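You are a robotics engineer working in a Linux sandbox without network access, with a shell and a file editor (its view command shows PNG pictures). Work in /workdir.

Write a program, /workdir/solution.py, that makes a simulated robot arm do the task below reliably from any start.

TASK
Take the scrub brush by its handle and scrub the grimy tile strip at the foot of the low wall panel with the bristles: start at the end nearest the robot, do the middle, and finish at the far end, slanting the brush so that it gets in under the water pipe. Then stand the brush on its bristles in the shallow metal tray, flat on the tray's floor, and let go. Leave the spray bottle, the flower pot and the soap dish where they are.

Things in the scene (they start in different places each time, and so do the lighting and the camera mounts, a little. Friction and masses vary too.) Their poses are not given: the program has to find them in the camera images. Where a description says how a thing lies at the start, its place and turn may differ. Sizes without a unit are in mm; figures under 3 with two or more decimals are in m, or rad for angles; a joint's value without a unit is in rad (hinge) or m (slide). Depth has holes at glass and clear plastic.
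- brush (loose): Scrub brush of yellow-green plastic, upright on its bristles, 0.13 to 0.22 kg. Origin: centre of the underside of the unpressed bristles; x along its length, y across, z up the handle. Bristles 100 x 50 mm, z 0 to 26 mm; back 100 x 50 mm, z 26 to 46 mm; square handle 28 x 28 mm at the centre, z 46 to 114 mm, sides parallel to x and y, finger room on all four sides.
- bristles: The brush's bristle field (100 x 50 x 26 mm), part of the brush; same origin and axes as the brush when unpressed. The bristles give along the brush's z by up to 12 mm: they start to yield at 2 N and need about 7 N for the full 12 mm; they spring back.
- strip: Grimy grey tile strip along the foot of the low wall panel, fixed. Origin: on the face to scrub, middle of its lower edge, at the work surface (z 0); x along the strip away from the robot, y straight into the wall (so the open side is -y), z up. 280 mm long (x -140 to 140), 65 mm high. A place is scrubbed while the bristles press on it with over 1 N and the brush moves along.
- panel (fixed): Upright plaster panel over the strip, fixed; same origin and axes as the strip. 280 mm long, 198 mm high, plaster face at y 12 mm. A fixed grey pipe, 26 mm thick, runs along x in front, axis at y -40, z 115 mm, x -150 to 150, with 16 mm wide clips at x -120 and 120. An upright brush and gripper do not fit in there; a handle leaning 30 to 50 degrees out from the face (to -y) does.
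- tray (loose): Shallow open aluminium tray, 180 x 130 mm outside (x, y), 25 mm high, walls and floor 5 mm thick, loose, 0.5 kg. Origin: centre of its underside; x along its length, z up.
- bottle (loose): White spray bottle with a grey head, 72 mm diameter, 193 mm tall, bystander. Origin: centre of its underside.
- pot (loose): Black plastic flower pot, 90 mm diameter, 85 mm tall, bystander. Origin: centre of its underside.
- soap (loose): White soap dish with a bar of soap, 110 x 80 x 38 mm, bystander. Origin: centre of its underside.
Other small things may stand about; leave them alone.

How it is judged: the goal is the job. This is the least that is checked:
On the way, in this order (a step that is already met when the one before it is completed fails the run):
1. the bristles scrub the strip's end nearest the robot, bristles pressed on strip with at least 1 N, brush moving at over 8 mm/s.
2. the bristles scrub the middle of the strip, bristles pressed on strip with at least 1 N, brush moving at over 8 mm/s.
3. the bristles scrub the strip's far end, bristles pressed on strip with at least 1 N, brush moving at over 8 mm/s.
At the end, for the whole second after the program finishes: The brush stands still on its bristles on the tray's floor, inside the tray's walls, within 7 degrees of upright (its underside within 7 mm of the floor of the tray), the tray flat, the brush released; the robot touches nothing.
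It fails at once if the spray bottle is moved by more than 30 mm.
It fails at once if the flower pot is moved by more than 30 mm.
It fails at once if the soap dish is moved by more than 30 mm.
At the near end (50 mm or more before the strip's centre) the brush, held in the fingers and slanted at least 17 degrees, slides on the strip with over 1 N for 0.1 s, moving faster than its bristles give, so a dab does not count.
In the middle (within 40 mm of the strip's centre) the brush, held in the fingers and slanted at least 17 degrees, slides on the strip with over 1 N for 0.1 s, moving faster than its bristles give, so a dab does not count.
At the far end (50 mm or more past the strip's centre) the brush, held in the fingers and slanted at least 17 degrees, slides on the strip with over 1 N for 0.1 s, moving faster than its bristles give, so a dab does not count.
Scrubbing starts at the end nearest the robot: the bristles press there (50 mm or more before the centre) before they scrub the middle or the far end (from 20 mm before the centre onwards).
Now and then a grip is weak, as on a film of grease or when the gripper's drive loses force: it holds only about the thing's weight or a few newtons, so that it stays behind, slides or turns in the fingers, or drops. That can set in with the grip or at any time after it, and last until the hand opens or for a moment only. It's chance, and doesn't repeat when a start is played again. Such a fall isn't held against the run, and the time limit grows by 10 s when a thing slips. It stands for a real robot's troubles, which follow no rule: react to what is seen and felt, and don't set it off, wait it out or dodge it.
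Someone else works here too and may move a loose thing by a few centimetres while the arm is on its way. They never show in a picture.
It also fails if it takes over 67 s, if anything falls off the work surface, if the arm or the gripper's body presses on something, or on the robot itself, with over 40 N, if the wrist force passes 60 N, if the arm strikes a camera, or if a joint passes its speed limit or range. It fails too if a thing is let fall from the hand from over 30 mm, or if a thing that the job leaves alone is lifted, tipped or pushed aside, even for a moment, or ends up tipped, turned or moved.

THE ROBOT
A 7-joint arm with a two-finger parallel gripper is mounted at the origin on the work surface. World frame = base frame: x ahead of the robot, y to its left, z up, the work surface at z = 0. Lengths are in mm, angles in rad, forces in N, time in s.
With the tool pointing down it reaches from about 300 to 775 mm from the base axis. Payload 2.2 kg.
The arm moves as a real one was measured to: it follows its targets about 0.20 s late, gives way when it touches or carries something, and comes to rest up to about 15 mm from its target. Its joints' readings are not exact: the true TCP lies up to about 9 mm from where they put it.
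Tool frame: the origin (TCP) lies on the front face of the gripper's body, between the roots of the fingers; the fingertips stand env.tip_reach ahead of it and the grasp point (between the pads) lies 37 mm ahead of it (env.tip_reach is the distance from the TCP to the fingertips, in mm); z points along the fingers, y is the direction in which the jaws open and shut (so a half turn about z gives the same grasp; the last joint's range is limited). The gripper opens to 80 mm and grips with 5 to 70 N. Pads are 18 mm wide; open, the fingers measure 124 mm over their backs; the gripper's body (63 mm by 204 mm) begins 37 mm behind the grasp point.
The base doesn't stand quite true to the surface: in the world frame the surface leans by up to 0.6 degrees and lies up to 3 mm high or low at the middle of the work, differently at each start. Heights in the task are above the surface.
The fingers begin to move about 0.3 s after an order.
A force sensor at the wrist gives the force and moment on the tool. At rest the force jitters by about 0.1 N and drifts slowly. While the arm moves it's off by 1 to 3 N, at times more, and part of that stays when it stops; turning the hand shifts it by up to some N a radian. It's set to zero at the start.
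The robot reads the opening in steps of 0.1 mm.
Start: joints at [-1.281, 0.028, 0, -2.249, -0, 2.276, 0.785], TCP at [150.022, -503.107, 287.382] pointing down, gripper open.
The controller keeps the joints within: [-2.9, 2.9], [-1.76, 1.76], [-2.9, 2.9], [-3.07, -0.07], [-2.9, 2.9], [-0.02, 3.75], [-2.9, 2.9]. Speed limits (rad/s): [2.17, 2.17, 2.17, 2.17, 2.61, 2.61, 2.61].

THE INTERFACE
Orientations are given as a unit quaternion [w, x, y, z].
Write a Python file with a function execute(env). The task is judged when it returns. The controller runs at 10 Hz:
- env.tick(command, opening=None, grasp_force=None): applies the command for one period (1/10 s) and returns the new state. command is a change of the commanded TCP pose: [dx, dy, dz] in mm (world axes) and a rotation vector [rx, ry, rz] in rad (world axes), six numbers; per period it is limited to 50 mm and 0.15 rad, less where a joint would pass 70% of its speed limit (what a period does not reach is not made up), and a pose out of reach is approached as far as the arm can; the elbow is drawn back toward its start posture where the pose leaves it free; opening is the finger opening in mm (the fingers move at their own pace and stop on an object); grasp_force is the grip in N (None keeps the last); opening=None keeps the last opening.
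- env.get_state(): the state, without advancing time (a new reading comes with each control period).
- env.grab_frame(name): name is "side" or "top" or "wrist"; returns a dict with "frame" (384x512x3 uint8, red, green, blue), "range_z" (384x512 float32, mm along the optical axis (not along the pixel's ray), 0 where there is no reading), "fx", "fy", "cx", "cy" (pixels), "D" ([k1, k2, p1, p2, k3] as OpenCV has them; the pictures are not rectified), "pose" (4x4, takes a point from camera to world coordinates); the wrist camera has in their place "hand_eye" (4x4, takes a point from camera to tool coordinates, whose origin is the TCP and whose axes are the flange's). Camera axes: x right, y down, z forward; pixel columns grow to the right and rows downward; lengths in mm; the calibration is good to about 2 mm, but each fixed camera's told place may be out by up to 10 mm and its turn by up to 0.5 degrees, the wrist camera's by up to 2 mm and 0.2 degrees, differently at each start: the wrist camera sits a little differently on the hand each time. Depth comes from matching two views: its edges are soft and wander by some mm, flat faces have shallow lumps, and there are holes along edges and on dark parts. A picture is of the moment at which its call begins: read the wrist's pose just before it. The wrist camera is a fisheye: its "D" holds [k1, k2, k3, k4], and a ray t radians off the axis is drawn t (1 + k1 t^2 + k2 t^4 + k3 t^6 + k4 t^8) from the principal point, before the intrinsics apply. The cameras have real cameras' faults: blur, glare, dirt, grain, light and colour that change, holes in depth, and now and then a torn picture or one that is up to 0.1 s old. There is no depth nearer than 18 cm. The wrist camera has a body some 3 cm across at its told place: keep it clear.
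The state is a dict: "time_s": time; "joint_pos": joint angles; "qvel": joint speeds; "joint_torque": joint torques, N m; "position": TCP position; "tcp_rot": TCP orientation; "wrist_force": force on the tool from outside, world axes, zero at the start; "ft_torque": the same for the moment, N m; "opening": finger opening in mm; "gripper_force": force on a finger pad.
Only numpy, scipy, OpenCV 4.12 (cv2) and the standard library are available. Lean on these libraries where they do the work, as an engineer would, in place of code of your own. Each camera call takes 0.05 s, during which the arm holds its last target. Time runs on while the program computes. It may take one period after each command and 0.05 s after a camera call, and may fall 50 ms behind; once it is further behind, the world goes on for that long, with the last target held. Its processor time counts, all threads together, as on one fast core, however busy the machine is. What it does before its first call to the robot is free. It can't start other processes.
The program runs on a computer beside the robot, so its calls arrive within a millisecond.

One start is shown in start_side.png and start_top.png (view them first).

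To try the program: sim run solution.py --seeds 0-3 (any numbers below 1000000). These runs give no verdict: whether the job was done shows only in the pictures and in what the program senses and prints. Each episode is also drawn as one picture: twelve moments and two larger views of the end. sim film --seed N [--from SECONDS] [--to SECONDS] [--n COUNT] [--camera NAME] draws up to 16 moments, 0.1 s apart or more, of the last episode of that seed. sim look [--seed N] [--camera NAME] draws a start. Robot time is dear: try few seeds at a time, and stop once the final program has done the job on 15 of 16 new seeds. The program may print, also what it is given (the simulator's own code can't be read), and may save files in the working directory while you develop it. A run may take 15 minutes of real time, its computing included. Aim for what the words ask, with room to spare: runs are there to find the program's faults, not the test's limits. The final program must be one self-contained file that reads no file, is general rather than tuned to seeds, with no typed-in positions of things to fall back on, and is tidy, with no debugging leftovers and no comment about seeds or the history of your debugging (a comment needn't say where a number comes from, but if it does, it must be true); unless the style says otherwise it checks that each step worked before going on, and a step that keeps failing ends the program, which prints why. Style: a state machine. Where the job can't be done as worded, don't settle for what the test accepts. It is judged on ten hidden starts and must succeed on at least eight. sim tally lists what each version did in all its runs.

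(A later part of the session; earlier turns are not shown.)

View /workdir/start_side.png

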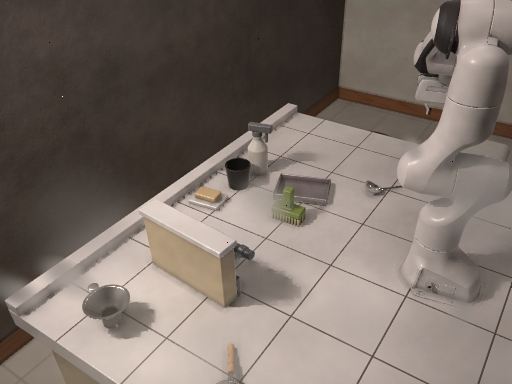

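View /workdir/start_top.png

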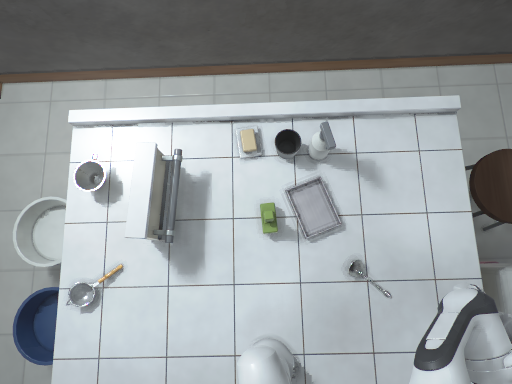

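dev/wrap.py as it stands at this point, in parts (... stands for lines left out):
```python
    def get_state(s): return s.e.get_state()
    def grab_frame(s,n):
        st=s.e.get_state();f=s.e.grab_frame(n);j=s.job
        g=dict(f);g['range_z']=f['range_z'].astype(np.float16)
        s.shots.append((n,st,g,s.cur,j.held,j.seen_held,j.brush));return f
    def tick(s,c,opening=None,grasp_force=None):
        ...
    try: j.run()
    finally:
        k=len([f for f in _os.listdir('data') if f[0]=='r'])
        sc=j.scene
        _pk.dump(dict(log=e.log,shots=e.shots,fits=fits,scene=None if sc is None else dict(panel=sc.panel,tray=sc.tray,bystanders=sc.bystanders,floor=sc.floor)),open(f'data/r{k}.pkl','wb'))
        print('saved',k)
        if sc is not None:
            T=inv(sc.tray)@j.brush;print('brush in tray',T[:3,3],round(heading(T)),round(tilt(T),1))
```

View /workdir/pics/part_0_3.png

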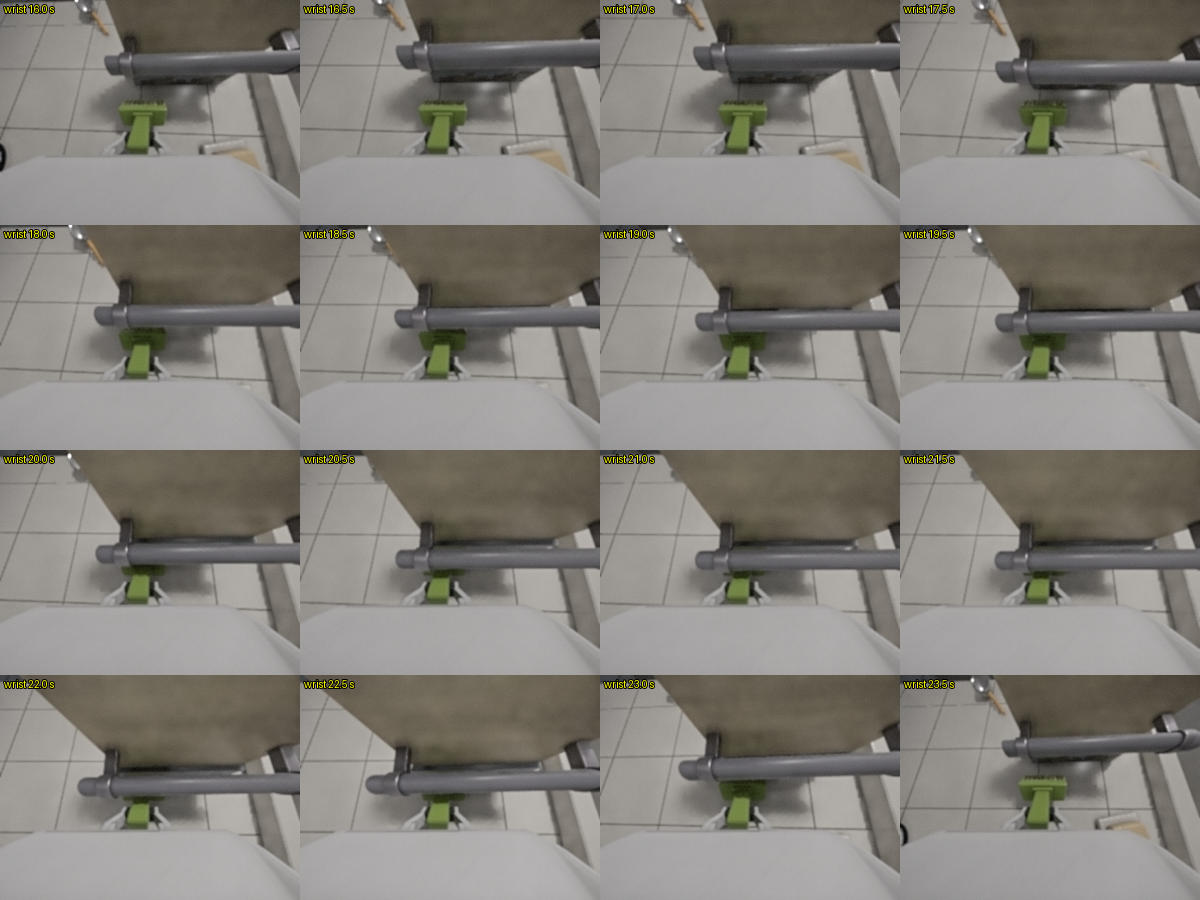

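```bash
cd /workdir; rm data/r0.pkl; cat > dev/ed.py <<'E'
s=open('solution.py').read()
def rep(a,b):
    global s
    assert s.count(a)>=1,a
    s=s.replace(a,b)
def between(a,b,new):
    global s
    i=s.index(a);j=s.index(b,i);s=s[:i]+new+s[j:]
def save(): open('solution.py','w').write(s)
E
python3 - <<'E'
exec(open('dev/ed.py').read())
between('    def ignore_behind','    def outline_error','')
between('    def see_held(','    def watch_fingers','''    def under_pipe(self):
        return transform(inv(self.scene.panel) @ self.arm.tool, self.held[:3, 3])[1] > -ENTRY_GAP

    def sight_held(self):
        """The brush's outline in the wrist camera, in the tool frame."""
        for _ in range(2):
            picture = self.arm.picture("wrist")
            picture.pose = self.arm.hand_eye
            mask = picture.brush_mask()
            if mask is not None:
                return BrushSighting(picture, mask)
        raise Slipped("the brush is not to be seen in the hand")

    def see_held(self, search=False):
        """The brush's pose in the tool frame."""
        sighting, pads = self.sight_held(), shift(z=GRASP_POINT)
        spread = (8, 3, 12, 2, 40, 2) if search else (4, 2, 10, 1, 15, 1)
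        fits = [refine(sighting.residuals, pads @ turn("y", swing) @ inv(pads) @ self.seen_held, pads, spread)
                for swing in ((0, -25, 25, -50, 50) if search else (0,))]
        return min(fits, key=lambda fit: fit[1])[0]

    def has_moved(self):
        """Whether a picture shows the brush elsewhere in the fingers than after gripping."""
        if self.under_pipe():
            # The pipe hides much of the brush, so only what shows outside its old outline counts.
            return np.mean(self.sight_held().outline_error(self.seen_held) > 4) > 0.15
        seen, handle = self.see_held(), (0, 0, self.grip.height)
        slid = np.linalg.norm(transform(seen, handle) - transform(self.seen_held, handle))
        return slid > 7 or np.degrees(np.linalg.norm(difference(seen, self.seen_held)[3:])) > 7

    def check_grip(self):
        if self.has_moved() and self.has_moved():
            raise Slipped("the brush has slid or turned in the fingers")

''')
between('            if self.has_handle():\n                self.held = self.seen_held','        self.held = None\n        self.withdraw','''            if self.has_handle():
                arm.watch = self.watch_fingers
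                if self.under_pipe():
                    self.back_out(limit=50)
                self.held = self.seen_held = self.see_held(search=True)
                return State.SET_DOWN
''')
save()
w=open('dev/wrap.py').read()
w=w.replace("g=dict(f);g['range_z']=f['range_z'].astype(np.float16)","g=dict(f)")
w=w.replace("        sc=j.scene\n","""        sc=j.scene
        for i,sh_ in enumerate(e.shots):
            g=sh_[2];g['frame']=cv2.imencode('.jpg',g['frame'],[1,96,cv2.IMWRITE_JPEG_SAMPLING_FACTOR,cv2.IMWRITE_JPEG_SAMPLING_FACTOR_444])[1]
            g['range_z']=cv2.imencode('.png',(g['range_z']*4).clip(0,65000).astype(np.uint16))[1] if sh_[4] is None or sh_[3]=='place' or i%3==0 else None
""")
open('dev/wrap.py','w').write(w)
E
cat > dev/an.py <<'E'
import sys,pickle;sys.path.insert(0,'.')
from solution import *
np.set_printoptions(precision=1,suppress=True,linewidth=190)
def load(k):
    d=pickle.load(open(f'data/r{k}.pkl','rb'))
    for s in d['shots']:
        g=s[2];g['frame']=cv2.imdecode(g['frame'],1)
        g['range_z']=np.zeros((384,512),np.float32) if g['range_z'] is None else cv2.imdecode(g['range_z'],-1).astype(np.float32)/4
    return d
def tool(st):
    T=shift(*st['position']);T[:3,:3]=Rotation.from_quat(np.roll(st['tcp_rot'],-1)).as_matrix();return T
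def vec(v):return np.r_[v[:3],np.degrees(v[3:])]
if __name__=='__main__':
    d=load(sys.argv[1]);a,b=float(sys.argv[2]),float(sys.argv[3]);step=int(sys.argv[4]) if len(sys.argv)>4 else 1
    P=inv(d['scene']['panel'])
    for cur,st,goal,trim,held in d['log'][::step]:
        if a<=st['time_s']<=b:
            T=tool(st);print(f"{st['time_s']:.2f} {cur[:5]:5}",goal[:3,3].round(),'e',vec(difference(T,goal)),'tr',trim[:3].round(),'F',st['wrist_force'],f"o{st['opening']:.1f} g{st['gripper_force']:.0f}",'' if held is None else (P@T@held)[:3,3].round())
    for t,cur,r,held,i in d['fits']:
        if a<=t<=b:print(f'fit {t:.1f} {cur}',transform(r,(0,0,94))-transform(held,(0,0,94)),vec(difference(r,held))[3:])
E
dev/go.sh 3; python3 dev/an.py 0 0 70
```

```text
seed 3: ran (39.43 s, 0.53 s of it while the program computed)
  peaks (forces smoothed over 0.04 s; joint_speed as a share of its limit): {'wrist_N': 7.12, 'joint_speed': 0.51}; upsets: ['brush was moved 25 mm at 2.5 s']
  printed:
      0.0 s  SURVEY
      0.5 s  MEASURE
      3.9 s  LOCATE
      3.9 s  PICK
             Grip(turn=90, lean=-14, height=94, slant=43, roll=0), stroke to 100 mm
     10.9 s  ENTER
     19.9 s  SCRUB
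             scrubbed from -101 to 98 mm at 6.0 N
     25.4 s  LEAVE
     27.2 s  PLACE
     35.4 s  LOCATE
     37.9 s  CHECK
     37.9 s  done: the strip is scrubbed and the brush stands in the tray
    saved 0
    brush in tray [-1.4 -0.9  4.9] 0 0.0
seed 3 drawn, picture: /workdir/pics/film_13_3.png
1 run
0.68 measu [ 150. -503.  288.] e [ 0. -0.  0. -0.  0.  0.] tr [-0. -0. -0.] F [-0.  -0.1  0.1] o80.5 g0 
0.78 measu [ 152. -501.  288.] e [-1.2 -2.2 -0.2  0.  -0.  -0.3] tr [-0.  0. -0.] F [-0.5  0.1 -0.2] o80.5 g0 
0.88 measu [ 156. -494.  289.] e [-3.5 -7.7 -1.4  0.1  0.  -0.9] tr [-0. -0. -0.] F [-0.5 -0.4 -0.4] o80.5 g0 
0.98 measu [ 163. -483.  290.] e [ -5.3 -14.5  -4.2   0.3   0.1  -1.7] tr [-0. -0.  0.] F [-0.5 -0.8 -0.7] o80.5 g0 
1.08 measu [ 172. -468.  291.] e [ -6.  -20.9  -6.8   0.6   0.2  -2.4] tr [-0. -0.  0.] F [-0.5 -1.6 -1.9] o80.5 g0 
1.18 measu [ 185. -449.  292.] e [ -6.2 -26.4  -8.4   0.9   0.4  -2.9] tr [-1. -0.  1.] F [-0.3 -1.7 -1. ] o80.5 g0 
1.28 measu [ 199. -426.  294.] e [ -6.3 -31.   -8.7   0.9   0.6  -3.4] tr [-1. -0.  1.] F [ 0.  -1.1 -0.9] o80.5 g0 
1.38 measu [ 215. -400.  296.] e [ -6.6 -34.8  -8.3   0.8   0.8  -3.7] tr [-2. -0.  1.] F [-1.  -1.3  0.5] o80.5 g0 
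1.48 measu [ 234. -370.  299.] e [ -6.9 -37.7  -7.6   0.5   1.1  -3.9] tr [-3. -0.  1.] F [ 0.7 -0.9 -1.4] o80.5 g0 
1.58 measu [ 254. -339.  301.] e [ -6.9 -39.5  -7.1   0.2   1.   -4.2] tr [-4. -0.  2.] F [-1.5 -1.4  0.6] o80.5 g0 
1.68 measu [ 275. -306.  304.] e [ -7.1 -39.9  -6.7  -0.    1.   -4.5] tr [-4. -1.  2.] F [ 1.5 -0.4  0.4] o80.5 g0 
1.78 measu [ 297. -271.  307.] e [ -7.9 -39.3  -6.2  -0.1   0.9  -4.7] tr [-5. -1.  2.] F [ 0.2 -0.4 -0.8] o80.5 g0 
1.88 measu [ 319. -235.  310.] e [ -9.3 -38.1  -5.5  -0.3   0.8  -4.8] tr [-6. -2.  2.] F [-0.5 -1.7 -2.6] o80.5 g0 
1.98 measu [ 342. -199.  313.] e [-11.4 -36.6  -4.6  -0.5   0.6  -4.7] tr [-7. -2.  2.] F [ 0.9 -0.4 -0.3] o80.5 g0 
2.08 measu [ 364. -164.  316.] e [-14.1 -35.1  -3.7  -0.7   0.4  -4.4] tr [-8. -3.  2.] F [-1.4  0.4  0.3] o80.5 g0 
2.18 measu [ 386. -129.  319.] e [-18.1 -33.7  -3.9  -1.    0.1  -4. ] tr [-9. -4.  2.] F [ 0.1 -0.1 -0.8] o80.5 g0 
2.28 measu [407. -96. 321.] e [-23.4 -32.4  -4.9  -1.3  -0.2  -3.8] tr [-10.  -4.   2.] F [ 1.2  0.4 -0.6] o80.5 g0 
2.38 measu [427. -64. 324.] e [-28.6 -31.3  -3.6  -1.8  -0.6  -3.6] tr [-10.  -5.   2.] F [-1.   0.9  0.8] o80.5 g0 
2.48 measu [445. -35. 326.] e [-32.  -29.7  -1.1  -2.   -1.1  -3.5] tr [-10.  -6.   2.] F [-0.7 -0.6 -0.7] o80.5 g0 
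2.58 measu [462.  -9. 329.] e [-33.5 -27.6   1.1  -1.7  -1.6  -3.5] tr [-10.  -7.   2.] F [ 0.4 -0.2 -1.8] o80.5 g0 
2.68 measu [476.  14. 331.] e [-33.5 -25.1   2.3  -1.   -1.8  -3.4] tr [-10.  -8.   1.] F [ 0.3  0.3 -1.4] o80.5 g0 
2.78 measu [488.  33. 332.] e [-32.2 -22.7   2.8  -0.3  -1.9  -3.3] tr [-9. -9.  1.] F [-0.1 -0.7 -0.4] o80.5 g0 
2.88 measu [498.  49. 333.] e [-29.7 -20.9   2.6   0.1  -1.7  -3. ] tr [-7. -9.  1.] F [-0.2 -0.2 -0.8] o80.5 g0 
2.98 measu [505.  60. 334.] e [-26.1 -18.9   1.8   0.4  -1.4  -2.7] tr [ -6. -10.  -0.] F [ 0.1  0.1 -0.6] o80.5 g0 
3.08 measu [509.  66. 335.] e [-21.4 -15.8   0.7   0.6  -1.1  -2.2] tr [ -3. -10.  -1.] F [-1.2  0.3 -1.1] o80.5 g0 
3.18 measu [511.  69. 335.] e [-15.9 -11.9  -0.5   0.7  -0.7  -1.7] tr [ 0. -9. -1.] F [-0.1  0.6 -0.7] o80.5 g0 
3.28 measu [511.  69. 335.] e [-10.7  -9.5  -1.6   0.8  -0.3  -1.2] tr [ 3. -7. -1.] F [ 0.4  0.1 -0.5] o80.5 g0 
3.38 measu [511.  69. 335.] e [-6.4 -9.  -2.3  0.7  0.  -1. ] tr [ 6. -5. -1.] F [-0.6 -0.5 -0.7] o80.5 g0 
3.48 measu [511.  69. 335.] e [-2.8 -8.3 -2.6  0.7  0.2 -0.8] tr [ 8. -3. -0.] F [ 0.2 -0.2 -0.3] o80.5 g0 
3.58 measu [511.  69. 335.] e [ 0.1 -6.5 -2.6  0.6  0.4 -0.5] tr [ 8. -1.  1.] F [-0.7 -0.1 -0.6] o80.5 g0 
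3.68 measu [511.  69. 335.] e [ 2.1 -4.1 -2.3  0.5  0.4 -0.3] tr [8. 1. 1.] F [ 0.1 -0.5 -0.3] o80.5 g0 
3.78 measu [511.  69. 335.] e [ 3.2 -1.6 -1.8  0.3  0.4 -0.1] tr [8. 2. 2.] F [ 0.  -0.3 -0.1] o80.5 g0 
3.88 measu [511.  69. 335.] e [ 3.6  0.2 -1.3  0.2  0.4  0.1] tr [7. 2. 2.] F [-0.1  0.1 -0.5] o80.5 g0 
4.08 pick  [511.  69. 335.] e [ 3.4  2.  -0.9  0.1  0.3  0.2] tr [6. 2. 2.] F [-0.5  0.1 -0.3] o80.5 g0 
4.18 pick  [510.  69. 333.] e [ 3.6  1.8  0.7  0.1  0.2 -0.4] tr [6. 2. 2.] F [-0.1  0.  -0.6] o80.5 g0 
4.28 pick  [510.  69. 329.] e [ 4.1  1.5  4.8  0.1 -0.1 -2. ] tr [6. 1. 3.] F [-0.2 -0.2  0.1] o80.5 g0 
4.38 pick  [508.  70. 321.] e [ 4.9  1.8  9.6  0.1 -0.4 -3.5] tr [5. 1. 3.] F [-0.8 -0.7  0.1] o80.0 g0 
4.48 pick  [507.  70. 311.] e [ 5.8  2.1 13.9  0.2 -0.7 -4.8] tr [5. 1. 3.] F [-0.   0.4  0.7] o80.0 g0 
4.58 pick  [505.  71. 298.] e [ 5.9  1.8 16.7  0.2 -0.7 -5.9] tr [5. 1. 3.] F [ 0.2 -0.   0.8] o80.0 g0 
4.68 pick  [503.  72. 284.] e [ 5.2  1.2 18.5  0.2 -0.4 -6.8] tr [5. 1. 3.] F [ 0.2 -0.5  0.2] o80.0 g0 
4.78 pick  [501.  73. 269.] e [ 4.5  0.5 19.8  0.1 -0.2 -7.4] tr [5. 1. 3.] F [-0.2 -1.2 -0.1] o80.0 g0 
4.88 pick  [499.  74. 253.] e [ 4.4  0.1 20.4  0.1 -0.2 -7.9] tr [5. 1. 3.] F [-0.2  0.8 -0.5] o80.0 g0 
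4.98 pick  [496.  75. 238.] e [ 4.5 -0.  20.2  0.1 -0.3 -8. ] tr [5. 1. 3.] F [-0.5 -0.1 -1. ] o80.0 g0 
5.08 pick  [494.  76. 224.] e [ 4.4  0.  19.2  0.  -0.3 -7.9] tr [5. 1. 3.] F [ 0.2 -1.2 -0.3] o80.0 g0 
5.18 pick  [492.  77. 211.] e [ 4.3  0.2 17.6  0.  -0.3 -7.5] tr [5. 0. 3.] F [-0.6 -0.9 -0.4] o80.0 g0 
5.28 pick  [491.  77. 201.] e [ 4.2  0.4 15.6  0.  -0.2 -6.9] tr [4. 0. 4.] F [ 0.2 -0.6 -1.7] o80.0 g0 
5.38 pick  [490.  78. 193.] e [ 4.1  0.6 13.   0.  -0.1 -6.1] tr [4. 0. 4.] F [ 0.6 -0.4 -0.3] o80.0 g0 
5.48 pick  [489.  78. 189.] e [ 3.9  0.9 10.1  0.   0.  -5.1] tr [ 4. -0.  4.] F [-0.5 -0.3 -0.6] o80.0 g0 
5.58 pick  [489.  78. 187.] e [ 3.7  1.1  6.9  0.   0.2 -3.9] tr [ 3. -0.  3.] F [ 0.  -0.1 -0.9] o80.0 g0 
5.68 pick  [489.  78. 187.] e [ 3.7  1.1  4.8  0.1  0.2 -2.8] tr [ 2. -1.  3.] F [-0.3 -0.2 -0.3] o80.0 g0 
5.78 pick  [489.  78. 187.] e [ 3.8  0.7  4.   0.1  0.1 -2.1] tr [ 1. -1.  2.] F [ 0.2 -0.5 -0.4] o80.0 g0 
5.88 pick  [489.  78. 187.] e [ 3.7  0.5  3.1  0.1  0.  -1.4] tr [ 1. -1.  1.] F [-0.4  0.4 -0.8] o80.0 g0 
5.98 pick  [489.  78. 187.] e [ 3.2  0.1  1.8  0.1 -0.  -0.8] tr [-0. -1. -0.] F [-0.2  0.1 -0.1] o80.0 g0 
6.08 pick  [489.  78. 187.] e [ 2.4  0.   0.5  0.1 -0.  -0.3] tr [-1. -1. -1.] F [-0.3 -0.1 -0.8] o80.0 g0 
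6.18 pick  [489.  78. 187.] e [ 1.6  0.  -0.6  0.1  0.   0. ] tr [-2. -1. -1.] F [ 0.1 -0.3 -0.1] o80.0 g0 
6.33 pick  [489.  78. 187.] e [ 0.7  0.1 -1.7  0.   0.   0.3] tr [-2. -1. -1.] F [-0.2 -0.2 -0.5] o80.0 g0 
6.43 pick  [489.  78. 185.] e [ 0.5  0.4 -0.5  0.   0.   0.4] tr [-2. -1. -0.] F [-0.1 -0.2 -0.2] o80.0 g0 
6.53 pick  [488.  77. 180.] e [ 0.2  0.7  3.5  0.  -0.1  0.6] tr [-2. -1. -0.] F [-0.5  0.2  0.3] o80.0 g0 
6.63 pick  [488.  76. 172.] e [-0.4  0.7  8.6  0.  -0.2  0.8] tr [-2. -1.  0.] F [0.3 0.8 0.3] o80.0 g0 
6.73 pick  [487.  74. 163.] e [-1.1  0.4 12.8  0.1 -0.2  1.2] tr [-2. -1.  0.] F [0.  0.2 0.2] o80.0 g0 
6.83 pick  [486.  72. 152.] e [-1.6 -0.1 14.8  0.2 -0.2  1.6] tr [-2. -1.  0.] F [-0.9 -0.  -0.4] o80.0 g0 
6.93 pick  [486.  71. 143.] e [-1.9 -0.8 14.7  0.3 -0.   1.8] tr [-2. -1.  0.] F [ 0.1 -0.4 -0.4] o80.0 g0 
7.03 pick  [485.  69. 135.] e [-1.9 -1.2 12.7  0.3  0.1  1.8] tr [-1. -0.  1.] F [-0.1 -0.9 -0.9] o80.0 g0 
7.13 pick  [485.  69. 130.] e [-2.2 -1.4  9.3  0.3  0.2  1.6] tr [-1.  0.  0.] F [ 0.6 -0.2 -2.1] o80.0 g0 
7.23 pick  [485.  68. 128.] e [-2.8 -1.3  5.   0.3  0.3  1.3] tr [0. 1. 0.] F [ 0.3 -0.9 -1.1] o80.0 g0 
7.33 pick  [485.  68. 128.] e [-3.3 -1.   2.1  0.2  0.3  1. ] tr [1. 2. 0.] F [-1.  -0.6 -0.5] o80.0 g0 
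7.43 pick  [485.  68. 128.] e [-3.4 -0.3  1.5  0.1  0.3  0.8] tr [ 2.  2. -0.] F [-0.3 -0.2 -0.8] o80.0 g0 
7.53 pick  [485.  68. 128.] e [-3.3  0.3  1.5 -0.   0.1  0.6] tr [ 3.  2. -0.] F [ 0.1 -0.4 -0.7] o80.0 g0 
7.63 pick  [485.  68. 128.] e [-3.   0.6  1.7 -0.2 -0.   0.4] tr [ 3.  2. -1.] F [ 0.1 -0.2 -0.6] o80.0 g0 
7.73 pick  [485.  68. 128.] e [-2.5  0.4  1.9 -0.2 -0.1  0.3] tr [ 4.  2. -1.] F [-0.  -0.5 -0.2] o80.0 g0 
7.83 pick  [485.  68. 128.] e [-1.9  0.   2.1 -0.3 -0.2  0.2] tr [ 5.  2. -2.] F [-0.1 -0.4 -0.6] o80.0 g0 
7.93 pick  [485.  68. 128.] e [-1.2 -0.5  2.1 -0.4 -0.3  0.2] tr [ 5.  2. -2.] F [-0.2 -0.3 -0.1] o80.0 g0 
8.03 pick  [485.  68. 128.] e [-0.6 -0.8  1.7 -0.5 -0.3  0.2] tr [ 6.  2. -3.] F [-0.3 -0.5 -0.2] o80.0 g0 
8.18 pick  [485.  68. 128.] e [ 0.1 -1.1  0.8 -0.5 -0.3  0.2] tr [ 6.  2. -3.] F [-0.2 -0.8 -0.5] o80.0 g0 
8.28 pick  [484.  68. 127.] e [ 0.7 -0.9  0.9 -0.6 -0.3  0.2] tr [ 6.  2. -3.] F [-0.2 -0.  -0.3] o80.0 g0 
8.38 pick  [483.  68. 125.] e [ 1.6 -0.6  1.6 -0.6 -0.3  0.2] tr [ 6.  2. -3.] F [-0.4 -0.6 -0. ] o80.0 g0 
8.48 pick  [483.  67. 124.] e [ 1.9 -0.6  1.  -0.6 -0.3  0.2] tr [ 6.  3. -3.] F [-0.3 -0.2 -0.6] o80.0 g0 
8.58 pick  [483.  67. 124.] e [ 1.8 -0.7 -0.  -0.6 -0.2  0.2] tr [ 5.  3. -3.] F [-0.1 -0.1 -0.7] o80.0 g0 
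8.68 pick  [483.  67. 124.] e [ 1.7 -0.7 -0.5 -0.6 -0.2  0.2] tr [ 5.  3. -3.] F [-0.2  0.2 -0.6] o80.0 g0 
8.83 pick  [483.  67. 124.] e [ 1.6 -0.3 -0.5 -0.6 -0.2  0.1] tr [ 5.  3. -3.] F [-0.4 -0.  -0.2] o80.0 g0 
8.93 pick  [483.  67. 124.] e [ 1.5  0.  -0.5 -0.5 -0.2 -0.1] tr [ 4.  3. -3.] F [-0.1 -0.1 -0.4] o80.0 g0 
9.03 pick  [483.  67. 124.] e [ 1.4  0.3 -0.6 -0.4 -0.2 -0.3] tr [ 4.  3. -2.] F [-0.   0.2 -0.8] o80.0 g0 
9.13 pick  [483.  67. 124.] e [ 1.3  0.6 -0.6 -0.3 -0.2 -0.4] tr [ 3.  3. -2.] F [-0.1 -0.3 -0.8] o73.8 g0 
9.23 pick  [483.  67. 124.] e [ 1.3  0.8 -0.6 -0.3 -0.2 -0.6] tr [ 3.  3. -2.] F [-0.4 -0.3 -0.6] o64.3 g0 
9.33 pick  [483.  67. 124.] e [ 1.3  0.9 -0.6 -0.2 -0.2 -0.7] tr [ 3.  3. -2.] F [-0.6 -0.3 -0.3] o54.4 g0 
9.43 pick  [483.  67. 124.] e [ 1.2  0.9 -0.6 -0.2 -0.1 -0.7] tr [ 2.  3. -2.] F [-0.6 -0.1 -0.4] o44.4 g0 
9.53 pick  [483.  67. 124.] e [ 1.3  0.9 -0.6 -0.2 -0.1 -0.7] tr [ 2.  3. -2.] F [-0.6 -0.2 -0.1] o34.3 g0 
9.63 pick  [483.  67. 124.] e [ 1.3  0.8 -0.6 -0.1 -0.1 -0.5] tr [ 2.  2. -2.] F [-0.5 -0.   0.5] o27.7 g65 
9.73 pick  [483.  67. 124.] e [ 1.4  0.7 -0.5 -0.1 -0.1 -0.4] tr [ 1.  2. -1.] F [-0.6 -0.3  0.4] o27.6 g65 
9.88 pick  [483.  67. 124.] e [ 1.5  0.5 -0.5 -0.1 -0.  -0.2] tr [ 1.  2. -1.] F [-0.5 -0.3  0.6] o27.6 g65 [-107. -200.   -6.]
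9.98 pick  [483.  67. 126.] e [ 1.5  0.4 -1.8 -0.   0.  -0.1] tr [ 1.  2. -1.] F [-0.4 -0.4  0.3] o27.6 g65 [-107. -200.   -6.]
10.08 pick  [483.  67. 130.] e [ 1.5  0.3 -5.6 -0.   0.  -0.1] tr [ 1.  2. -1.] F [-0.4 -0.1 -0.1] o27.6 g65 [-107. -200.   -6.]
10.18 pick  [483.  67. 135.] e [  1.8   0.2 -10.6   0.1   0.   -0. ] tr [ 1.  2. -1.] F [-0.3 -0.3 -2.2] o27.6 g65 [-107. -200.   -5.]
10.28 pick  [483.  67. 142.] e [  2.4   0.4 -15.6   0.3  -0.1   0.1] tr [ 0.  2. -1.] F [-0.4 -1.  -2.2] o27.6 g65 [-106. -199.   -4.]
10.43 pick  [483.  67. 149.] e [  4.2   0.7 -15.6   0.4  -0.5   0.1] tr [-0.  2.  0.] F [-1.2 -0.3 -2.6] o27.6 g65 [-103. -199.    3.]
10.53 pick  [483.  67. 154.] e [  4.8   0.7 -15.9   0.4  -0.6   0.2] tr [-1.  2.  1.] F [ 0.   0.  -2.1] o27.6 g65 [-102. -199.    8.]
10.63 pick  [483.  67. 158.] e [  4.9   0.7 -13.9   0.4  -0.6   0.1] tr [-2.  1.  3.] F [-0.6 -0.5 -2.7] o27.6 g65 [-102. -199.   14.]
10.73 pick  [483.  67. 159.] e [  4.8   0.7 -10.1   0.2  -0.6   0.1] tr [-3.  1.  5.] F [ 0.4 -0.3 -2.6] o27.6 g65 [-102. -199.   19.]
10.83 pick  [483.  67. 159.] e [ 4.5  0.7 -6.3  0.1 -0.5  0.1] tr [-4.  1.  6.] F [-0.8  0.3 -1.8] o27.6 g65 [-103. -199.   23.]
11.03 enter [483.  67. 159.] e [ 3.1  0.6 -2.6 -0.  -0.3  0.1] tr [-5.  1.  7.] F [-0.2 -0.3 -2.2] o27.6 g65 [-105. -200.   27.]
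11.13 enter [483.  67. 159.] e [ 2.5  0.6 -2.1 -0.2 -0.2 -0.1] tr [-6.  1.  7.] F [ 0.2 -0.2 -2.4] o27.6 g65 [-105. -199.   27.]
11.23 enter [483.  68. 159.] e [ 1.5  0.4 -1.6 -0.7  0.3 -0.4] tr [-6.  1.  8.] F [-0.4 -0.6 -2. ] o27.6 g65 [-107. -198.   27.]
11.33 enter [483.  69. 158.] e [ 0.2  0.4 -0.7 -1.4  1.  -0.9] tr [-6.  1.  8.] F [-0.4 -0.2 -2.4] o27.6 g65 [-109. -196.   27.]
11.43 enter [483.  70. 157.] e [-0.3  1.2  0.4 -2.   1.5 -1.2] tr [-6.  1.  8.] F [-0.3 -0.  -2.1] o27.6 g65 [-109. -191.   27.]
11.58 enter [483.  71. 156.] e [-0.5  1.7  0.9 -1.8  1.5 -1. ] tr [-6.  0.  8.] F [-0.7 -0.2 -1.8] o27.6 g65 [-108. -184.   27.]
11.68 enter [483.  72. 155.] e [-0.6  0.8  1.3 -2.6  1.8 -1.7] tr [-6.  0.  8.] F [-0.2 -0.4 -2.4] o27.6 g65 [-107. -179.   26.]
11.78 enter [483.  74. 153.] e [-0.6  0.7  1.5 -3.   2.  -2.2] tr [-6. -0.  8.] F [-1.  -0.5 -2.5] o27.6 g65 [-105. -172.   25.]
11.88 enter [484.  75. 152.] e [-0.8  0.6  1.5 -3.2  2.2 -2.5] tr [-6. -0.  8.] F [ 0.9 -0.1 -1.8] o27.6 g65 [-104. -163.   24.]
11.98 enter [484.  77. 150.] e [-1.2  0.4  1.7 -3.3  2.4 -2.7] tr [-6. -0.  8.] F [ 0.1  0.3 -2.9] o27.6 g65 [-103. -154.   24.]
12.13 enter [484.  79. 149.] e [-2.  -0.2  2.  -2.1  2.2 -1.9] tr [-6. -1.  8.] F [ 0.3 -0.3 -2.1] o27.6 g65 [-103. -142.   26.]
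12.23 enter [484.  81. 147.] e [-2.6 -1.3  3.2 -2.9  2.3 -2.4] tr [-6. -1.  8.] F [-0.1 -1.1 -1.8] o27.6 g65 [-103. -136.   27.]
12.33 enter [484.  82. 146.] e [-3.5 -1.2  4.7 -3.2  2.4 -2.6] tr [-6. -1.  8.] F [-0.1 -0.7 -1.9] o27.6 g65 [-103. -127.   29.]
12.43 enter [484.  84. 144.] e [-3.9 -1.6  6.5 -3.4  2.  -2.7] tr [-5. -1.  8.] F [-0.4  0.  -2.7] o27.6 g65 [-103. -120.   32.]
12.53 enter [484.  85. 143.] e [-4.2 -2.6  7.8 -3.6  1.4 -2.7] tr [-5. -1.  8.] F [-0.3 -0.6 -1.6] o27.6 g65 [-102. -114.   35.]
12.68 enter [485.  86. 142.] e [-5.5 -3.8  7.2 -3.   0.6 -1.9] tr [-5. -1.  7.] F [-0.1 -0.3 -2. ] o27.6 g65 [-103. -108.   37.]
12.78 enter [485.  87. 141.] e [-6.9 -4.7  6.5 -3.5  0.6 -2.1] tr [-4. -1.  7.] F [-0.5 -0.3 -2. ] o27.6 g65 [-105. -105.   37.]
12.88 enter [485.  88. 140.] e [-8.7 -4.7  5.6 -3.6  0.5 -1.9] tr [-3. -0.  6.] F [-0.1 -0.1 -2.8] o27.6 g65 [-107. -102.   37.]
12.98 enter [485.  89. 140.] e [-9.5 -4.3  4.7 -3.4  0.5 -1.6] tr [-1.  0.  5.] F [-0.  -0.2 -2.5] o27.6 g65 [-108.  -99.   37.]
13.08 enter [485.  89. 140.] e [-8.9 -3.7  4.  -2.9  0.4 -1.2] tr [1. 1. 4.] F [-0.6 -0.4 -2.3] o27.6 g65 [-108.  -97.   37.]
13.23 enter [485.  89. 140.] e [-6.3 -2.4  3.  -2.1  0.2 -0.8] tr [3. 2. 3.] F [-0.5 -0.9 -2.3] o27.6 g65 [-106.  -94.   37.]
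13.33 enter [485.  89. 140.] e [-4.5 -1.5  2.4 -1.7  0.1 -0.6] tr [5. 3. 2.] F [-0.7 -0.3 -2. ] o27.6 g65 [-104.  -93.   37.]
13.43 enter [485.  89. 140.] e [-2.8 -0.5  1.7 -1.3  0.1 -0.4] tr [6. 3. 2.] F [ 0.2 -0.6 -2. ] o27.6 g65 [-103.  -91.   37.]
13.53 enter [485.  89. 140.] e [-1.2  0.1  0.9 -0.8  0.1 -0.2] tr [7. 3. 1.] F [-0.4 -0.2 -2.8] o27.6 g65 [-101.  -90.   37.]
13.63 enter [485.  89. 140.] e [ 0.1  0.4  0.1 -0.4  0.1 -0.1] tr [7. 3. 1.] F [ 0.1 -0.1 -2.4] o27.6 g65 [-100.  -89.   37.]
< truncated lines 145-257 >
...]
26.28 leave [624. 144. 120.] e [31.9  8.1 -8.3  0.7  1.3  0.2] tr [4. 4. 5.] F [ 0.9  0.2 -2.2] o27.6 g65 [ 70. -29.  10.]
26.38 leave [607. 141. 121.] e [33.6  9.2 -8.7  0.6  1.4  0.4] tr [3. 4. 6.] F [ 1.6 -1.1 -2.8] o27.6 g65 [ 55. -30.  11.]
26.53 leave [591. 138. 122.] e [25.8  8.9 -8.1  0.6  1.4  0.6] tr [2. 3. 6.] F [-1.2 -0.1 -2.2] o27.6 g65 [ 30. -33.  12.]
26.63 leave [580. 127. 124.] e [24.  15.4 -8.3  0.5  1.4  0.7] tr [2. 3. 7.] F [-0.4  0.7 -2.9] o27.6 g65 [ 17. -38.  14.]
26.73 leave [570. 116. 126.] e [23.  16.6 -7.6  0.4  1.4  0.7] tr [2. 3. 7.] F [-0.5 -0.3 -1.9] o27.6 g65 [  6. -47.  17.]
26.83 leave [561. 107. 128.] e [21.6 13.9 -6.5  0.4  1.3  0.6] tr [1. 3. 8.] F [ 0.3  0.4 -1.5] o27.6 g65 [ -5. -58.  20.]
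26.93 leave [553.  99. 130.] e [19.4  9.8 -5.2  0.4  1.2  0.5] tr [-0.  3.  8.] F [ 0.1 -0.4 -2.8] o27.6 g65 [-14. -69.  23.]
27.08 leave [548.  94. 131.] e [12.6  3.3 -2.7  0.3  1.1  0.3] tr [-1.  3.  9.] F [-0.6 -1.2 -2.3] o27.6 g65 [-27. -81.  26.]
27.18 leave [544.  90. 131.] e [10.3  3.3 -1.6  0.2  0.9  0.3] tr [-2.  4.  9.] F [-0.6 -1.  -2.9] o27.6 g65 [-32. -85.  28.]
27.28 place [543.  89. 132.] e [ 7.1  3.6 -0.6  0.1  0.7  0.3] tr [-3.  5.  9.] F [-0.7 -0.1 -2.4] o27.6 g65 [-36. -86.  29.]
27.38 place [542.  88. 132.] e [ 4.9  5.1 -0.1  0.1  0.5  0.2] tr [-3.  5.  9.] F [-0.1  0.3 -1.9] o27.6 g65 [-39. -86.  29.]
27.48 place [540.  84. 133.] e [ 4.9  8.1 -0.8  0.3  0.4  0.3] tr [-4.  4.  9.] F [ 0.2  0.1 -2.4] o27.6 g65 [-41. -87.  30.]
27.63 place [535.  78. 136.] e [ 4.6 10.5 -1.4  0.5  0.2  0.2] tr [-4.  4.  9.] F [ 0.4 -0.2 -2.9] o27.6 g65 [-46. -92.  30.]
27.73 place [529.  69. 139.] e [ 7.1 14.3 -2.9  1.1  0.1  0.1] tr [-4.  4.  9.] F [ 0.4  0.2 -2.1] o27.6 g65 [-49. -97.  31.]
27.83 place [521.  58. 142.] e [10.1 17.1 -4.6  1.8  0.1 -0.2] tr [-4.  4.  9.] F [ 0.5  0.3 -2.3] o27.6 g65 [ -53. -107.   33.]
27.93 place [512.  45. 147.] e [13.  19.2 -6.2  2.6 -0.  -0.5] tr [-4.  4.  8.] F [ 1.8  0.7 -3.3] o27.6 g65 [ -59. -119.   35.]
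28.03 place [502.  29. 152.] e [15.6 20.4 -7.6  3.1 -0.1 -0.8] tr [-4.  4.  8.] F [-0.   0.5 -3.2] o27.6 g65 [ -67. -135.   37.]
28.18 place [490.  12. 158.] e [13.3 13.8 -5.9  2.7 -0.3 -0.9] tr [-4.  4.  8.] F [ 0.9 -1.3 -3.3] o27.6 g65 [ -81. -163.   41.]
28.28 place [477.  -7. 164.] e [16.9 18.5 -7.2  3.2 -0.5 -0.6] tr [-4.  4.  8.] F [ 0.4  0.  -2.2] o27.6 g65 [ -91. -180.   45.]
28.38 place [463. -27. 171.] e [19.8 22.  -8.8  3.6 -0.5 -0. ] tr [-4.  5.  8.] F [-0.4  0.7 -1.3] o27.6 g65 [-103. -200.   48.]
28.48 place [448. -48. 178.] e [ 21.7  23.2 -10.1   3.8  -0.6   0.5] tr [-3.  5.  8.] F [ 0.3  1.1 -2.1] o27.6 g65 [-117. -224.   51.]
28.58 place [433. -70. 186.] e [ 22.9  22.7 -10.7   3.8  -0.6   0.7] tr [-3.  6.  8.] F [-0.3 -0.1 -3.6] o27.6 g65 [-132. -252.   56.]
28.73 place [417. -93. 193.] e [16.6 12.2 -6.9  2.9 -0.6  0.5] tr [-4.  6.  8.] F [-0.6 -1.3 -2.2] o27.6 g65 [-154. -292.   64.]
28.83 place [ 421. -118.  195.] e [ 3.7 20.4 -1.6  3.2 -0.7  0.6] tr [-3.  7.  8.] F [-2.3  0.1 -2.5] o27.6 g65 [-164. -313.   69.]
28.93 place [ 434. -144.  193.] e [-10.7  28.3   4.7   3.2  -0.8   0.6] tr [-3.  8.  8.] F [-1.7 -0.  -2.9] o27.6 g65 [-166. -336.   72.]
29.03 place [ 446. -170.  191.] e [-20.   33.7   9.8   3.1  -1.    0.6] tr [-3.  9.  7.] F [-1.3 -0.4 -2.3] o27.6 g65 [-163. -361.   74.]
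29.13 place [ 458. -195.  190.] e [-24.6  36.5  14.    3.   -1.2   0.6] tr [-3.  9.  7.] F [-0.7 -0.1 -2.6] o27.6 g65 [-155. -389.   76.]
29.28 place [ 470. -219.  188.] e [-21.2  27.3  15.3   2.2  -1.2   0.3] tr [-3.  9.  6.] F [ 0.3 -0.8 -1. ] o27.6 g65 [-141. -429.   75.]
29.38 place [ 481. -242.  187.] e [-23.2  32.3  13.9   2.8  -1.    0.3] tr [-3. 10.  6.] F [-0.3  0.1 -0.9] o27.6 g65 [-133. -450.   71.]
29.48 place [ 492. -263.  185.] e [-23.6  35.4  12.6   3.   -0.9   0.4] tr [-2. 10.  5.] F [-0.1  1.  -2. ] o27.6 g65 [-124. -472.   68.]
29.58 place [ 501. -282.  184.] e [-22.8  35.9  11.4   3.1  -0.8   0.3] tr [-2. 10.  4.] F [-0.6  0.3 -2.3] o27.6 g65 [-115. -495.   66.]
29.68 place [ 509. -300.  183.] e [-21.3  34.5  10.1   3.   -0.7   0.3] tr [-1.  9.  3.] F [ 0.5 -0.  -3.1] o27.6 g65 [-105. -518.   63.]
29.83 place [ 517. -315.  182.] e [-15.6  25.    7.    2.4  -0.7   0.1] tr [-0.  9.  2.] F [ 0.4 -0.8 -2.7] o27.6 g65 [ -93. -547.   59.]
29.93 place [ 523. -327.  181.] e [-15.   26.1   4.8   2.5  -0.6   0.2] tr [0. 9. 2.] F [ 0.9 -0.6 -1.7] o27.6 g65 [ -87. -561.   56.]
30.03 place [ 528. -337.  181.] e [-13.5  25.8   3.3   2.4  -0.6   0.2] tr [1. 8. 1.] F [ 0.4  0.3 -1.4] o27.6 g65 [ -81. -574.   54.]
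30.13 place [ 531. -345.  180.] e [-11.4  23.5   2.1   2.2  -0.6   0.2] tr [2. 6. 1.] F [ 0.5 -0.4 -2.1] o27.6 g65 [ -76. -585.   52.]
30.23 place [ 533. -349.  180.] e [-8.7 19.9  1.   1.9 -0.6  0.2] tr [3. 4. 1.] F [-0.5 -0.6 -1.5] o27.6 g65 [ -71. -595.   51.]
30.38 place [ 534. -350.  180.] e [-4.4 13.1 -0.9  1.3 -0.6  0.2] tr [4. 1. 1.] F [-0.1 -0.9 -2.2] o27.6 g65 [ -66. -605.   49.]
30.48 place [ 534. -350.  180.] e [-2.2 10.1 -1.9  1.  -0.6  0.2] tr [ 5. -1.  1.] F [-0.2 -0.8 -2.9] o27.6 g65 [ -64. -609.   48.]
30.58 place [ 534. -350.  180.] e [-0.7  7.5 -2.4  0.7 -0.6  0.2] tr [ 5. -4.  1.] F [ 0.1 -0.5 -2.1] o27.6 g65 [ -63. -612.   48.]
30.68 place [ 534. -350.  180.] e [ 0.3  5.  -2.3  0.5 -0.6  0.2] tr [ 5. -6.  2.] F [ 0.1 -0.1 -2.2] o27.6 g65 [ -62. -615.   48.]
30.78 place [ 534. -350.  180.] e [ 0.8  2.6 -1.9  0.3 -0.4  0.1] tr [ 5. -7.  3.] F [ 0.1  0.  -1.7] o27.6 g65 [ -62. -618.   48.]
30.93 place [ 534. -350.  180.] e [ 1.1 -0.2 -1.   0.1 -0.3  0.1] tr [ 5. -7.  3.] F [-0.  -0.2 -1.8] o27.6 g65 [ -62. -621.   49.]
31.03 place [ 534. -350.  180.] e [ 1.2 -1.1 -0.6 -0.  -0.2  0. ] tr [ 5. -7.  3.] F [-0.1  0.  -1.7] o27.6 g65 [ -63. -622.   49.]
31.23 place [ 534. -350.  180.] e [ 1.2 -1.8 -0.2 -0.1 -0.1  0. ] tr [ 4. -7.  3.] F [ 0.1 -0.3 -2.1] o27.6 g65 [ -63. -623.   50.]
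31.33 place [ 534. -351.  180.] e [ 1.4 -1.6 -0.2 -0.1 -0.  -0.3] tr [ 4. -7.  3.] F [ 0.2 -0.3 -2.3] o27.6 g65 [ -63. -623.   50.]
31.43 place [ 533. -351.  180.] e [ 2.1 -1.1 -0.2 -0.2  0.  -1.2] tr [ 4. -7.  3.] F [ 0.1 -0.1 -2.2] o27.6 g65 [ -63. -623.   50.]
31.58 place [ 532. -352.  180.] e [ 2.9 -0.7 -0.1 -0.4  0.2 -2. ] tr [ 4. -6.  3.] F [-0.  -0.3 -1.8] o27.6 g65 [ -63. -624.   50.]
31.68 place [ 532. -352.  180.] e [ 3.6 -0.2 -0.1 -0.4  0.3 -2.5] tr [ 4. -6.  4.] F [-0.1 -0.  -2.1] o27.6 g65 [ -64. -624.   50.]
31.78 place [ 531. -352.  180.] e [ 3.8 -0.1 -0.1 -0.4  0.5 -2.3] tr [ 3. -6.  4.] F [-0.1 -0.3 -2.1] o27.6 g65 [ -64. -624.   50.]
31.88 place [ 531. -352.  177.] e [ 3.5 -0.4  2.8 -0.4  0.6 -1.9] tr [ 3. -6.  4.] F [-0.2 -0.1 -2. ] o27.6 g65 [ -64. -624.   50.]
31.98 place [ 531. -352.  173.] e [ 3.  -0.7  4.8 -0.3  0.8 -1.7] tr [ 2. -6.  4.] F [ 0.3 -0.  -1.6] o27.6 g65 [ -65. -625.   49.]
32.08 place [ 531. -352.  170.] e [ 2.4 -1.   5.7 -0.3  0.9 -1.5] tr [ 1. -6.  4.] F [-0.4 -0.4 -2.3] o27.6 g65 [ -66. -625.   46.]
32.18 place [ 531. -352.  167.] e [ 2.4 -1.4  5.9 -0.3  0.9 -1.2] tr [ 1. -5.  4.] F [-0.4  0.2 -2.1] o27.6 g65 [ -66. -625.   43.]
32.28 place [ 531. -352.  164.] e [ 2.1 -1.8  5.6 -0.3  0.8 -0.9] tr [ 1. -5.  4.] F [-0.2 -0.1 -2. ] o27.6 g65 [ -66. -625.   40.]
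32.38 place [ 531. -352.  161.] e [ 1.7 -1.9  5.1 -0.3  0.7 -0.6] tr [ 0. -5.  4.] F [-0.5 -0.5 -2.1] o27.6 g65 [ -66. -626.   36.]
32.48 place [ 531. -352.  157.] e [ 1.3 -1.9  4.9 -0.3  0.6 -0.4] tr [-0. -4.  4.] F [-0.3 -0.9 -2.4] o27.6 g65 [ -66. -626.   33.]
32.58 place [ 531. -352.  154.] e [ 0.9 -1.6  4.9 -0.3  0.5 -0.2] tr [-0. -4.  4.] F [ 0.2 -0.8 -2.5] o27.6 g65 [ -66. -625.   29.]
32.68 place [ 531. -352.  151.] e [ 0.6 -1.3  4.9 -0.3  0.4 -0.1] tr [-0. -4.  4.] F [ 0.5 -0.4 -1.3] o27.6 g65 [ -67. -625.   26.]
32.78 place [ 531. -352.  148.] e [ 0.4 -0.9  5.  -0.2  0.3  0. ] tr [-1. -4.  4.] F [-0.3 -0.4 -1.5] o27.6 g65 [ -67. -624.   23.]
32.88 place [ 531. -352.  145.] e [ 0.2 -0.6  5.1 -0.2  0.3  0.1] tr [-1. -3.  4.] F [-0.2 -0.5 -2.3] o27.6 g65 [ -67. -624.   20.]
32.98 place [ 531. -352.  141.] e [ 0.  -0.3  5.3 -0.2  0.2  0.2] tr [-1. -3.  4.] F [-0.2 -0.5 -2.4] o27.6 g65 [ -67. -624.   17.]
33.08 place [ 531. -352.  138.] e [-0.1  0.   5.3 -0.2  0.2  0.3] tr [-1. -3.  4.] F [-0.3  0.  -1.5] o27.6 g65 [ -67. -623.   14.]
33.18 place [ 531. -352.  135.] e [-0.2  0.1  5.4 -0.2  0.2  0.3] tr [-1. -3.  4.] F [-0.3 -0.4 -2.5] o27.6 g65 [ -67. -623.   11.]
33.28 place [ 531. -352.  132.] e [-0.3  0.3  5.4 -0.1  0.2  0.4] tr [-1. -3.  4.] F [-0.  -0.3 -2. ] o27.6 g65 [ -67. -623.    7.]
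33.38 place [ 531. -352.  129.] e [-0.4  0.5  5.4 -0.1  0.1  0.5] tr [-1. -3.  4.] F [-0.4 -0.7 -2.2] o27.6 g65 [ -67. -623.    4.]
33.48 place [ 531. -352.  125.] e [-0.6  0.7  5.3 -0.1  0.1  0.5] tr [-0. -3.  4.] F [-0.8 -0.5 -2.1] o27.6 g65 [ -67. -622.    1.]
33.58 place [ 531. -352.  122.] e [-0.7  0.8  6.2 -0.1  0.1  0.6] tr [-0. -4.  4.] F [-0.6 -0.   0.7] o27.6 g65 [ -67. -622.   -1.]
33.68 place [ 531. -352.  119.] e [-0.6  0.8  8.5 -0.1  0.   0.6] tr [-0. -4.  4.] F [-0.8  0.5  0.9] o27.6 g65 [ -67. -622.   -2.]
33.78 place [ 531. -352.  116.] e [-0.6  0.7 10.7 -0.1 -0.   0.6] tr [-0. -4.  4.] F [-0.4  0.5  1.5] o27.6 g65 [ -67. -623.   -3.]
33.88 place [ 531. -352.  127.] e [-0.   0.1 -1.6  0.  -0.   0. ] tr [-0. -4.  4.] F [-0.7  0.8  1.8] o27.6 g65 
33.98 place [ 531. -352.  127.] e [ 0.1 -0.  -1.5 -0.  -0.1  0. ] tr [-0. -4.  4.] F [-1.1  0.3  2. ] o27.6 g65 
34.08 place [ 531. -352.  127.] e [ 0.4 -0.5  0.1 -0.1 -0.2  0. ] tr [-0. -4.  4.] F [-0.1 -0.   1.5] o27.6 g65 
34.18 place [ 531. -352.  127.] e [ 0.6 -0.7  0.7 -0.1 -0.3  0. ] tr [-0. -4.  4.] F [ 0.1 -0.3 -0.2] o33.8 g0 
34.28 place [ 531. -352.  127.] e [ 0.6 -0.6  0.7 -0.1 -0.3  0. ] tr [-0. -4.  4.] F [ 0.  -0.1 -0.5] o43.3 g0 
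34.38 place [ 531. -352.  127.] e [ 0.6 -0.7  0.7 -0.1 -0.3  0. ] tr [-1. -3.  4.] F [ 0.  -0.  -0.3] o53.3 g0 
34.48 place [ 531. -352.  127.] e [ 0.6 -0.7  0.7 -0.1 -0.3  0. ] tr [-1. -3.  4.] F [ 0.2  0.  -0.2] o63.4 g0 
34.58 place [ 531. -352.  127.] e [ 0.6 -0.7  0.7 -0.1 -0.3  0. ] tr [-1. -3.  4.] F [ 0.  -0.2 -0.3] o73.3 g0 
34.68 place [ 531. -352.  127.] e [ 0.6 -0.7  0.7 -0.1 -0.3  0. ] tr [-1. -3.  3.] F [-0.1 -0.1 -0.4] o79.1 g0 
34.78 place [ 531. -351.  129.] e [ 0.6 -1.2 -1.5 -0.1 -0.3  0. ] tr [-1. -3.  3.] F [ 0.1 -0.1 -0.7] o79.9 g0 
34.88 place [ 531. -350.  135.] e [ 0.9 -2.9 -7.  -0.2 -0.3  0. ] tr [-1. -3.  3.] F [-0.1 -0.1 -0.8] o80.0 g0 
34.98 place [ 530. -347.  145.] e [  2.3  -5.7 -12.5  -0.3  -0.6   0. ] tr [-1. -3.  3.] F [ 0.3 -0.2 -1. ] o80.0 g0 
35.08 place [ 530. -344.  156.] e [  4.   -8.2 -16.   -0.5  -0.9   0.1] tr [-1. -2.  3.] F [-0.8 -0.5 -0.9] o80.0 g0 
35.18 place [ 530. -342.  167.] e [  5.9  -9.7 -16.3  -0.6  -0.9   0.1] tr [-2. -2.  3.] F [-0.3 -0.6 -0.7] o80.0 g0 
35.28 place [ 530. -339.  176.] e [  7.2  -9.8 -13.8  -0.6  -0.8   0.1] tr [-3. -1.  3.] F [-0.8  0.  -0.4] o80.0 g0 
35.38 place [ 530. -338.  183.] e [ 7.3 -8.4 -9.5 -0.6 -0.8  0.1] tr [-4. -0.  3.] F [-0.   0.2  0.3] o80.0 g0 
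35.48 locat [ 530. -337.  185.] e [ 6.1 -6.3 -4.4 -0.6 -0.7  0.1] tr [-5.  1.  3.] F [ 0.2 -0.3  0.5] o80.0 g0 
35.58 locat [ 530. -337.  185.] e [ 4.1 -4.1 -1.7 -0.5 -0.4  0.5] tr [-6.  2.  3.] F [-0.1  0.5  0.3] o80.0 g0 
35.68 locat [ 530. -338.  187.] e [ 2.  -2.7 -2.4 -0.5  0.   1.7] tr [-7.  2.  3.] F [ 0.5 -0.1  0.2] o80.0 g0 
35.78 locat [ 529. -338.  189.] e [ 0.7 -1.6 -4.5 -0.6  0.4  3.1] tr [-7.  2.  3.] F [-0.  -0.4 -0.3] o80.0 g0 
35.88 locat [ 529. -339.  192.] e [-0.4 -0.9 -6.5 -0.6  0.7  4.2] tr [-7.  3.  3.] F [ 0.   0.1 -0.1] o80.0 g0 
35.98 locat [ 528. -340.  196.] e [-1.8 -0.4 -7.9 -0.6  0.8  5. ] tr [-7.  3.  3.] F [ 0.  -0.1  0. ] o80.0 g0 
36.08 locat [ 527. -342.  200.] e [-3.4  0.3 -8.9 -0.7  1.   5.8] tr [-6.  3.  3.] F [ 0.1  1.  -0. ] o80.0 g0 
36.18 locat [ 526. -343.  205.] e [-4.8  1.4 -9.5 -0.7  1.   6.5] tr [-6.  3.  3.] F [ 0.1  1.1 -0.2] o80.0 g0 
36.28 locat [ 525. -345.  211.] e [-5.5  2.2 -9.4 -0.8  1.1  7. ] tr [-6.  3.  3.] F [ 0.1  0.4 -0.1] o80.0 g0 
36.38 locat [ 523. -347.  217.] e [-5.6  2.7 -9.2 -0.9  1.1  7.5] tr [-6.  3.  3.] F [ 0.1  0.2 -1.1] o80.0 g0 
36.48 locat [ 522. -349.  223.] e [-5.4  2.8 -8.9 -1.   1.2  7.9] tr [-5.  3.  3.] F [-0.2 -1.4  0.3] o80.0 g0 
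36.58 locat [ 521. -351.  229.] e [-5.1  2.8 -8.8 -1.   1.2  8.2] tr [-5.  3.  3.] F [-1.1 -0.7 -0. ] o80.0 g0 
36.68 locat [ 519. -353.  236.] e [-4.8  2.7 -8.8 -1.1  1.2  8.3] tr [-5.  3.  3.] F [-1.   0.9 -0.1] o80.0 g0 
36.78 locat [ 518. -354.  242.] e [-4.4  2.5 -8.7 -1.2  1.2  8.3] tr [-4.  3.  3.] F [-0.7 -0.2 -0.2] o80.0 g0 
36.88 locat [ 517. -356.  248.] e [-4.   2.5 -8.5 -1.2  1.2  8.3] tr [-4.  3.  3.] F [-0.1 -0.2  0.2] o80.0 g0 
36.98 locat [ 516. -358.  253.] e [-3.4  2.7 -8.3 -1.3  1.2  8.1] tr [-4.  3.  3.] F [-0.3 -0.1 -0.6] o80.0 g0 
37.08 locat [ 514. -359.  258.] e [-2.8  3.  -7.9 -1.3  1.2  7.7] tr [-3.  3.  3.] F [ 0.  -0.3 -0. ] o80.0 g0 
37.18 locat [ 514. -361.  263.] e [-2.1  3.5 -7.4 -1.4  1.2  7.3] tr [-3.  3.  3.] F [ 0.5  0.3 -0.3] o80.0 g0 
37.28 locat [ 513. -362.  267.] e [-1.5  3.8 -6.9 -1.3  1.2  6.8] tr [-3.  3.  3.] F [ 0.3  0.2 -0.2] o80.0 g0 
37.38 locat [ 512. -363.  270.] e [-1.3  3.6 -6.2 -1.3  1.1  6.1] tr [-2.  3.  3.] F [0.1 0.1 0.3] o80.0 g0 
37.48 locat [ 512. -363.  272.] e [-1.6  2.7 -5.5 -1.2  1.1  5.3] tr [-2.  2.  3.] F [ 0.6 -0.4  0.2] o80.0 g0 
37.58 locat [ 511. -364.  273.] e [-2.   1.6 -4.6 -1.1  1.   4.3] tr [-2.  2.  4.] F [-0.2  0.1 -0.1] o80.0 g0 
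37.68 locat [ 511. -364.  274.] e [-2.2  0.7 -3.6 -1.   0.8  3.3] tr [-1.  2.  4.] F [-0.  -0.5 -0.3] o80.0 g0 
37.78 locat [ 511. -364.  274.] e [-2.   0.3 -2.9 -0.8  0.6  2.3] tr [-0.  2.  5.] F [-0.  -0.2 -0. ] o80.0 g0 
37.88 locat [ 511. -364.  274.] e [-1.4  0.3 -2.4 -0.5  0.5  1.6] tr [0. 2. 6.] F [-0.2  0.2 -0.6] o80.0 g0 
fit 9.7 pick [-0.6  0.7  1.6] [-1.   1.1 -0. ]
fit 10.3 pick [-1.2  0.4  1.8] [-1.4  1.8 -0.2]
fit 10.8 pick [-1.2  0.4  1.3] [-1.4  1.9 -0.2]
fit 10.9 pick [-1.2  0.5  1.5] [-1.4  1.8 -0.2]
fit 11.4 enter [-1.3  0.5  1.6] [-1.4  1.7 -0.3]
fit 12.0 enter [-1.5  0.3  1.3] [-1.5  1.8 -0.2]
fit 12.5 enter [-1.7  0.3  2.1] [-1.4  1.8 -0.2]
fit 13.1 enter [-2.2  0.2  2.5] [-1.3  2.3 -0.2]
fit 13.6 enter [-2.4  0.2  2.9] [-1.3  2.4 -0.1]
fit 13.9 enter [-2.6  0.1  2.8] [-1.4  2.5 -0.2]
fit 14.2 enter [-2.6  0.1  3.1] [-1.4  2.4 -0.1]
fit 14.8 enter [-2.4  0.2  3.4] [-1.3  2.1 -0. ]
fit 15.3 enter [-0.9  0.4  4.4] [-1.1  0.3 -0.1]
fit 15.9 enter [-2.6  0.1  3. ] [-1.4  2.9 -0.3]
fit 16.4 enter [-1.9  0.3  2.3] [-1.4  2.4 -0.1]
fit 27.5 place [-2.5  0.1  3. ] [-1.4  2.5 -0.1]
fit 28.0 place [-1.6  0.3  2.6] [-1.4  1.7 -0.3]
fit 28.6 place [-0.5  0.5  1. ] [-1.3  1.2 -0.2]
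fit 29.1 place [-0.4  0.6  1. ] [-1.3  1.2 -0.2]
fit 29.7 place [-1.2  0.5  0.9] [-1.4  2.1 -0.2]
fit 30.2 place [-1.   0.6  1.2] [-1.4  1.8 -0.3]
fit 30.8 place [-0.9  0.6  0.8] [-1.5  2.1 -0.1]
fit 31.1 place [-0.7  0.7  0.8] [-1.4  1.9 -0.2]
fit 31.4 place [-0.9  0.6  0.8] [-1.4  2.  -0.1]
```

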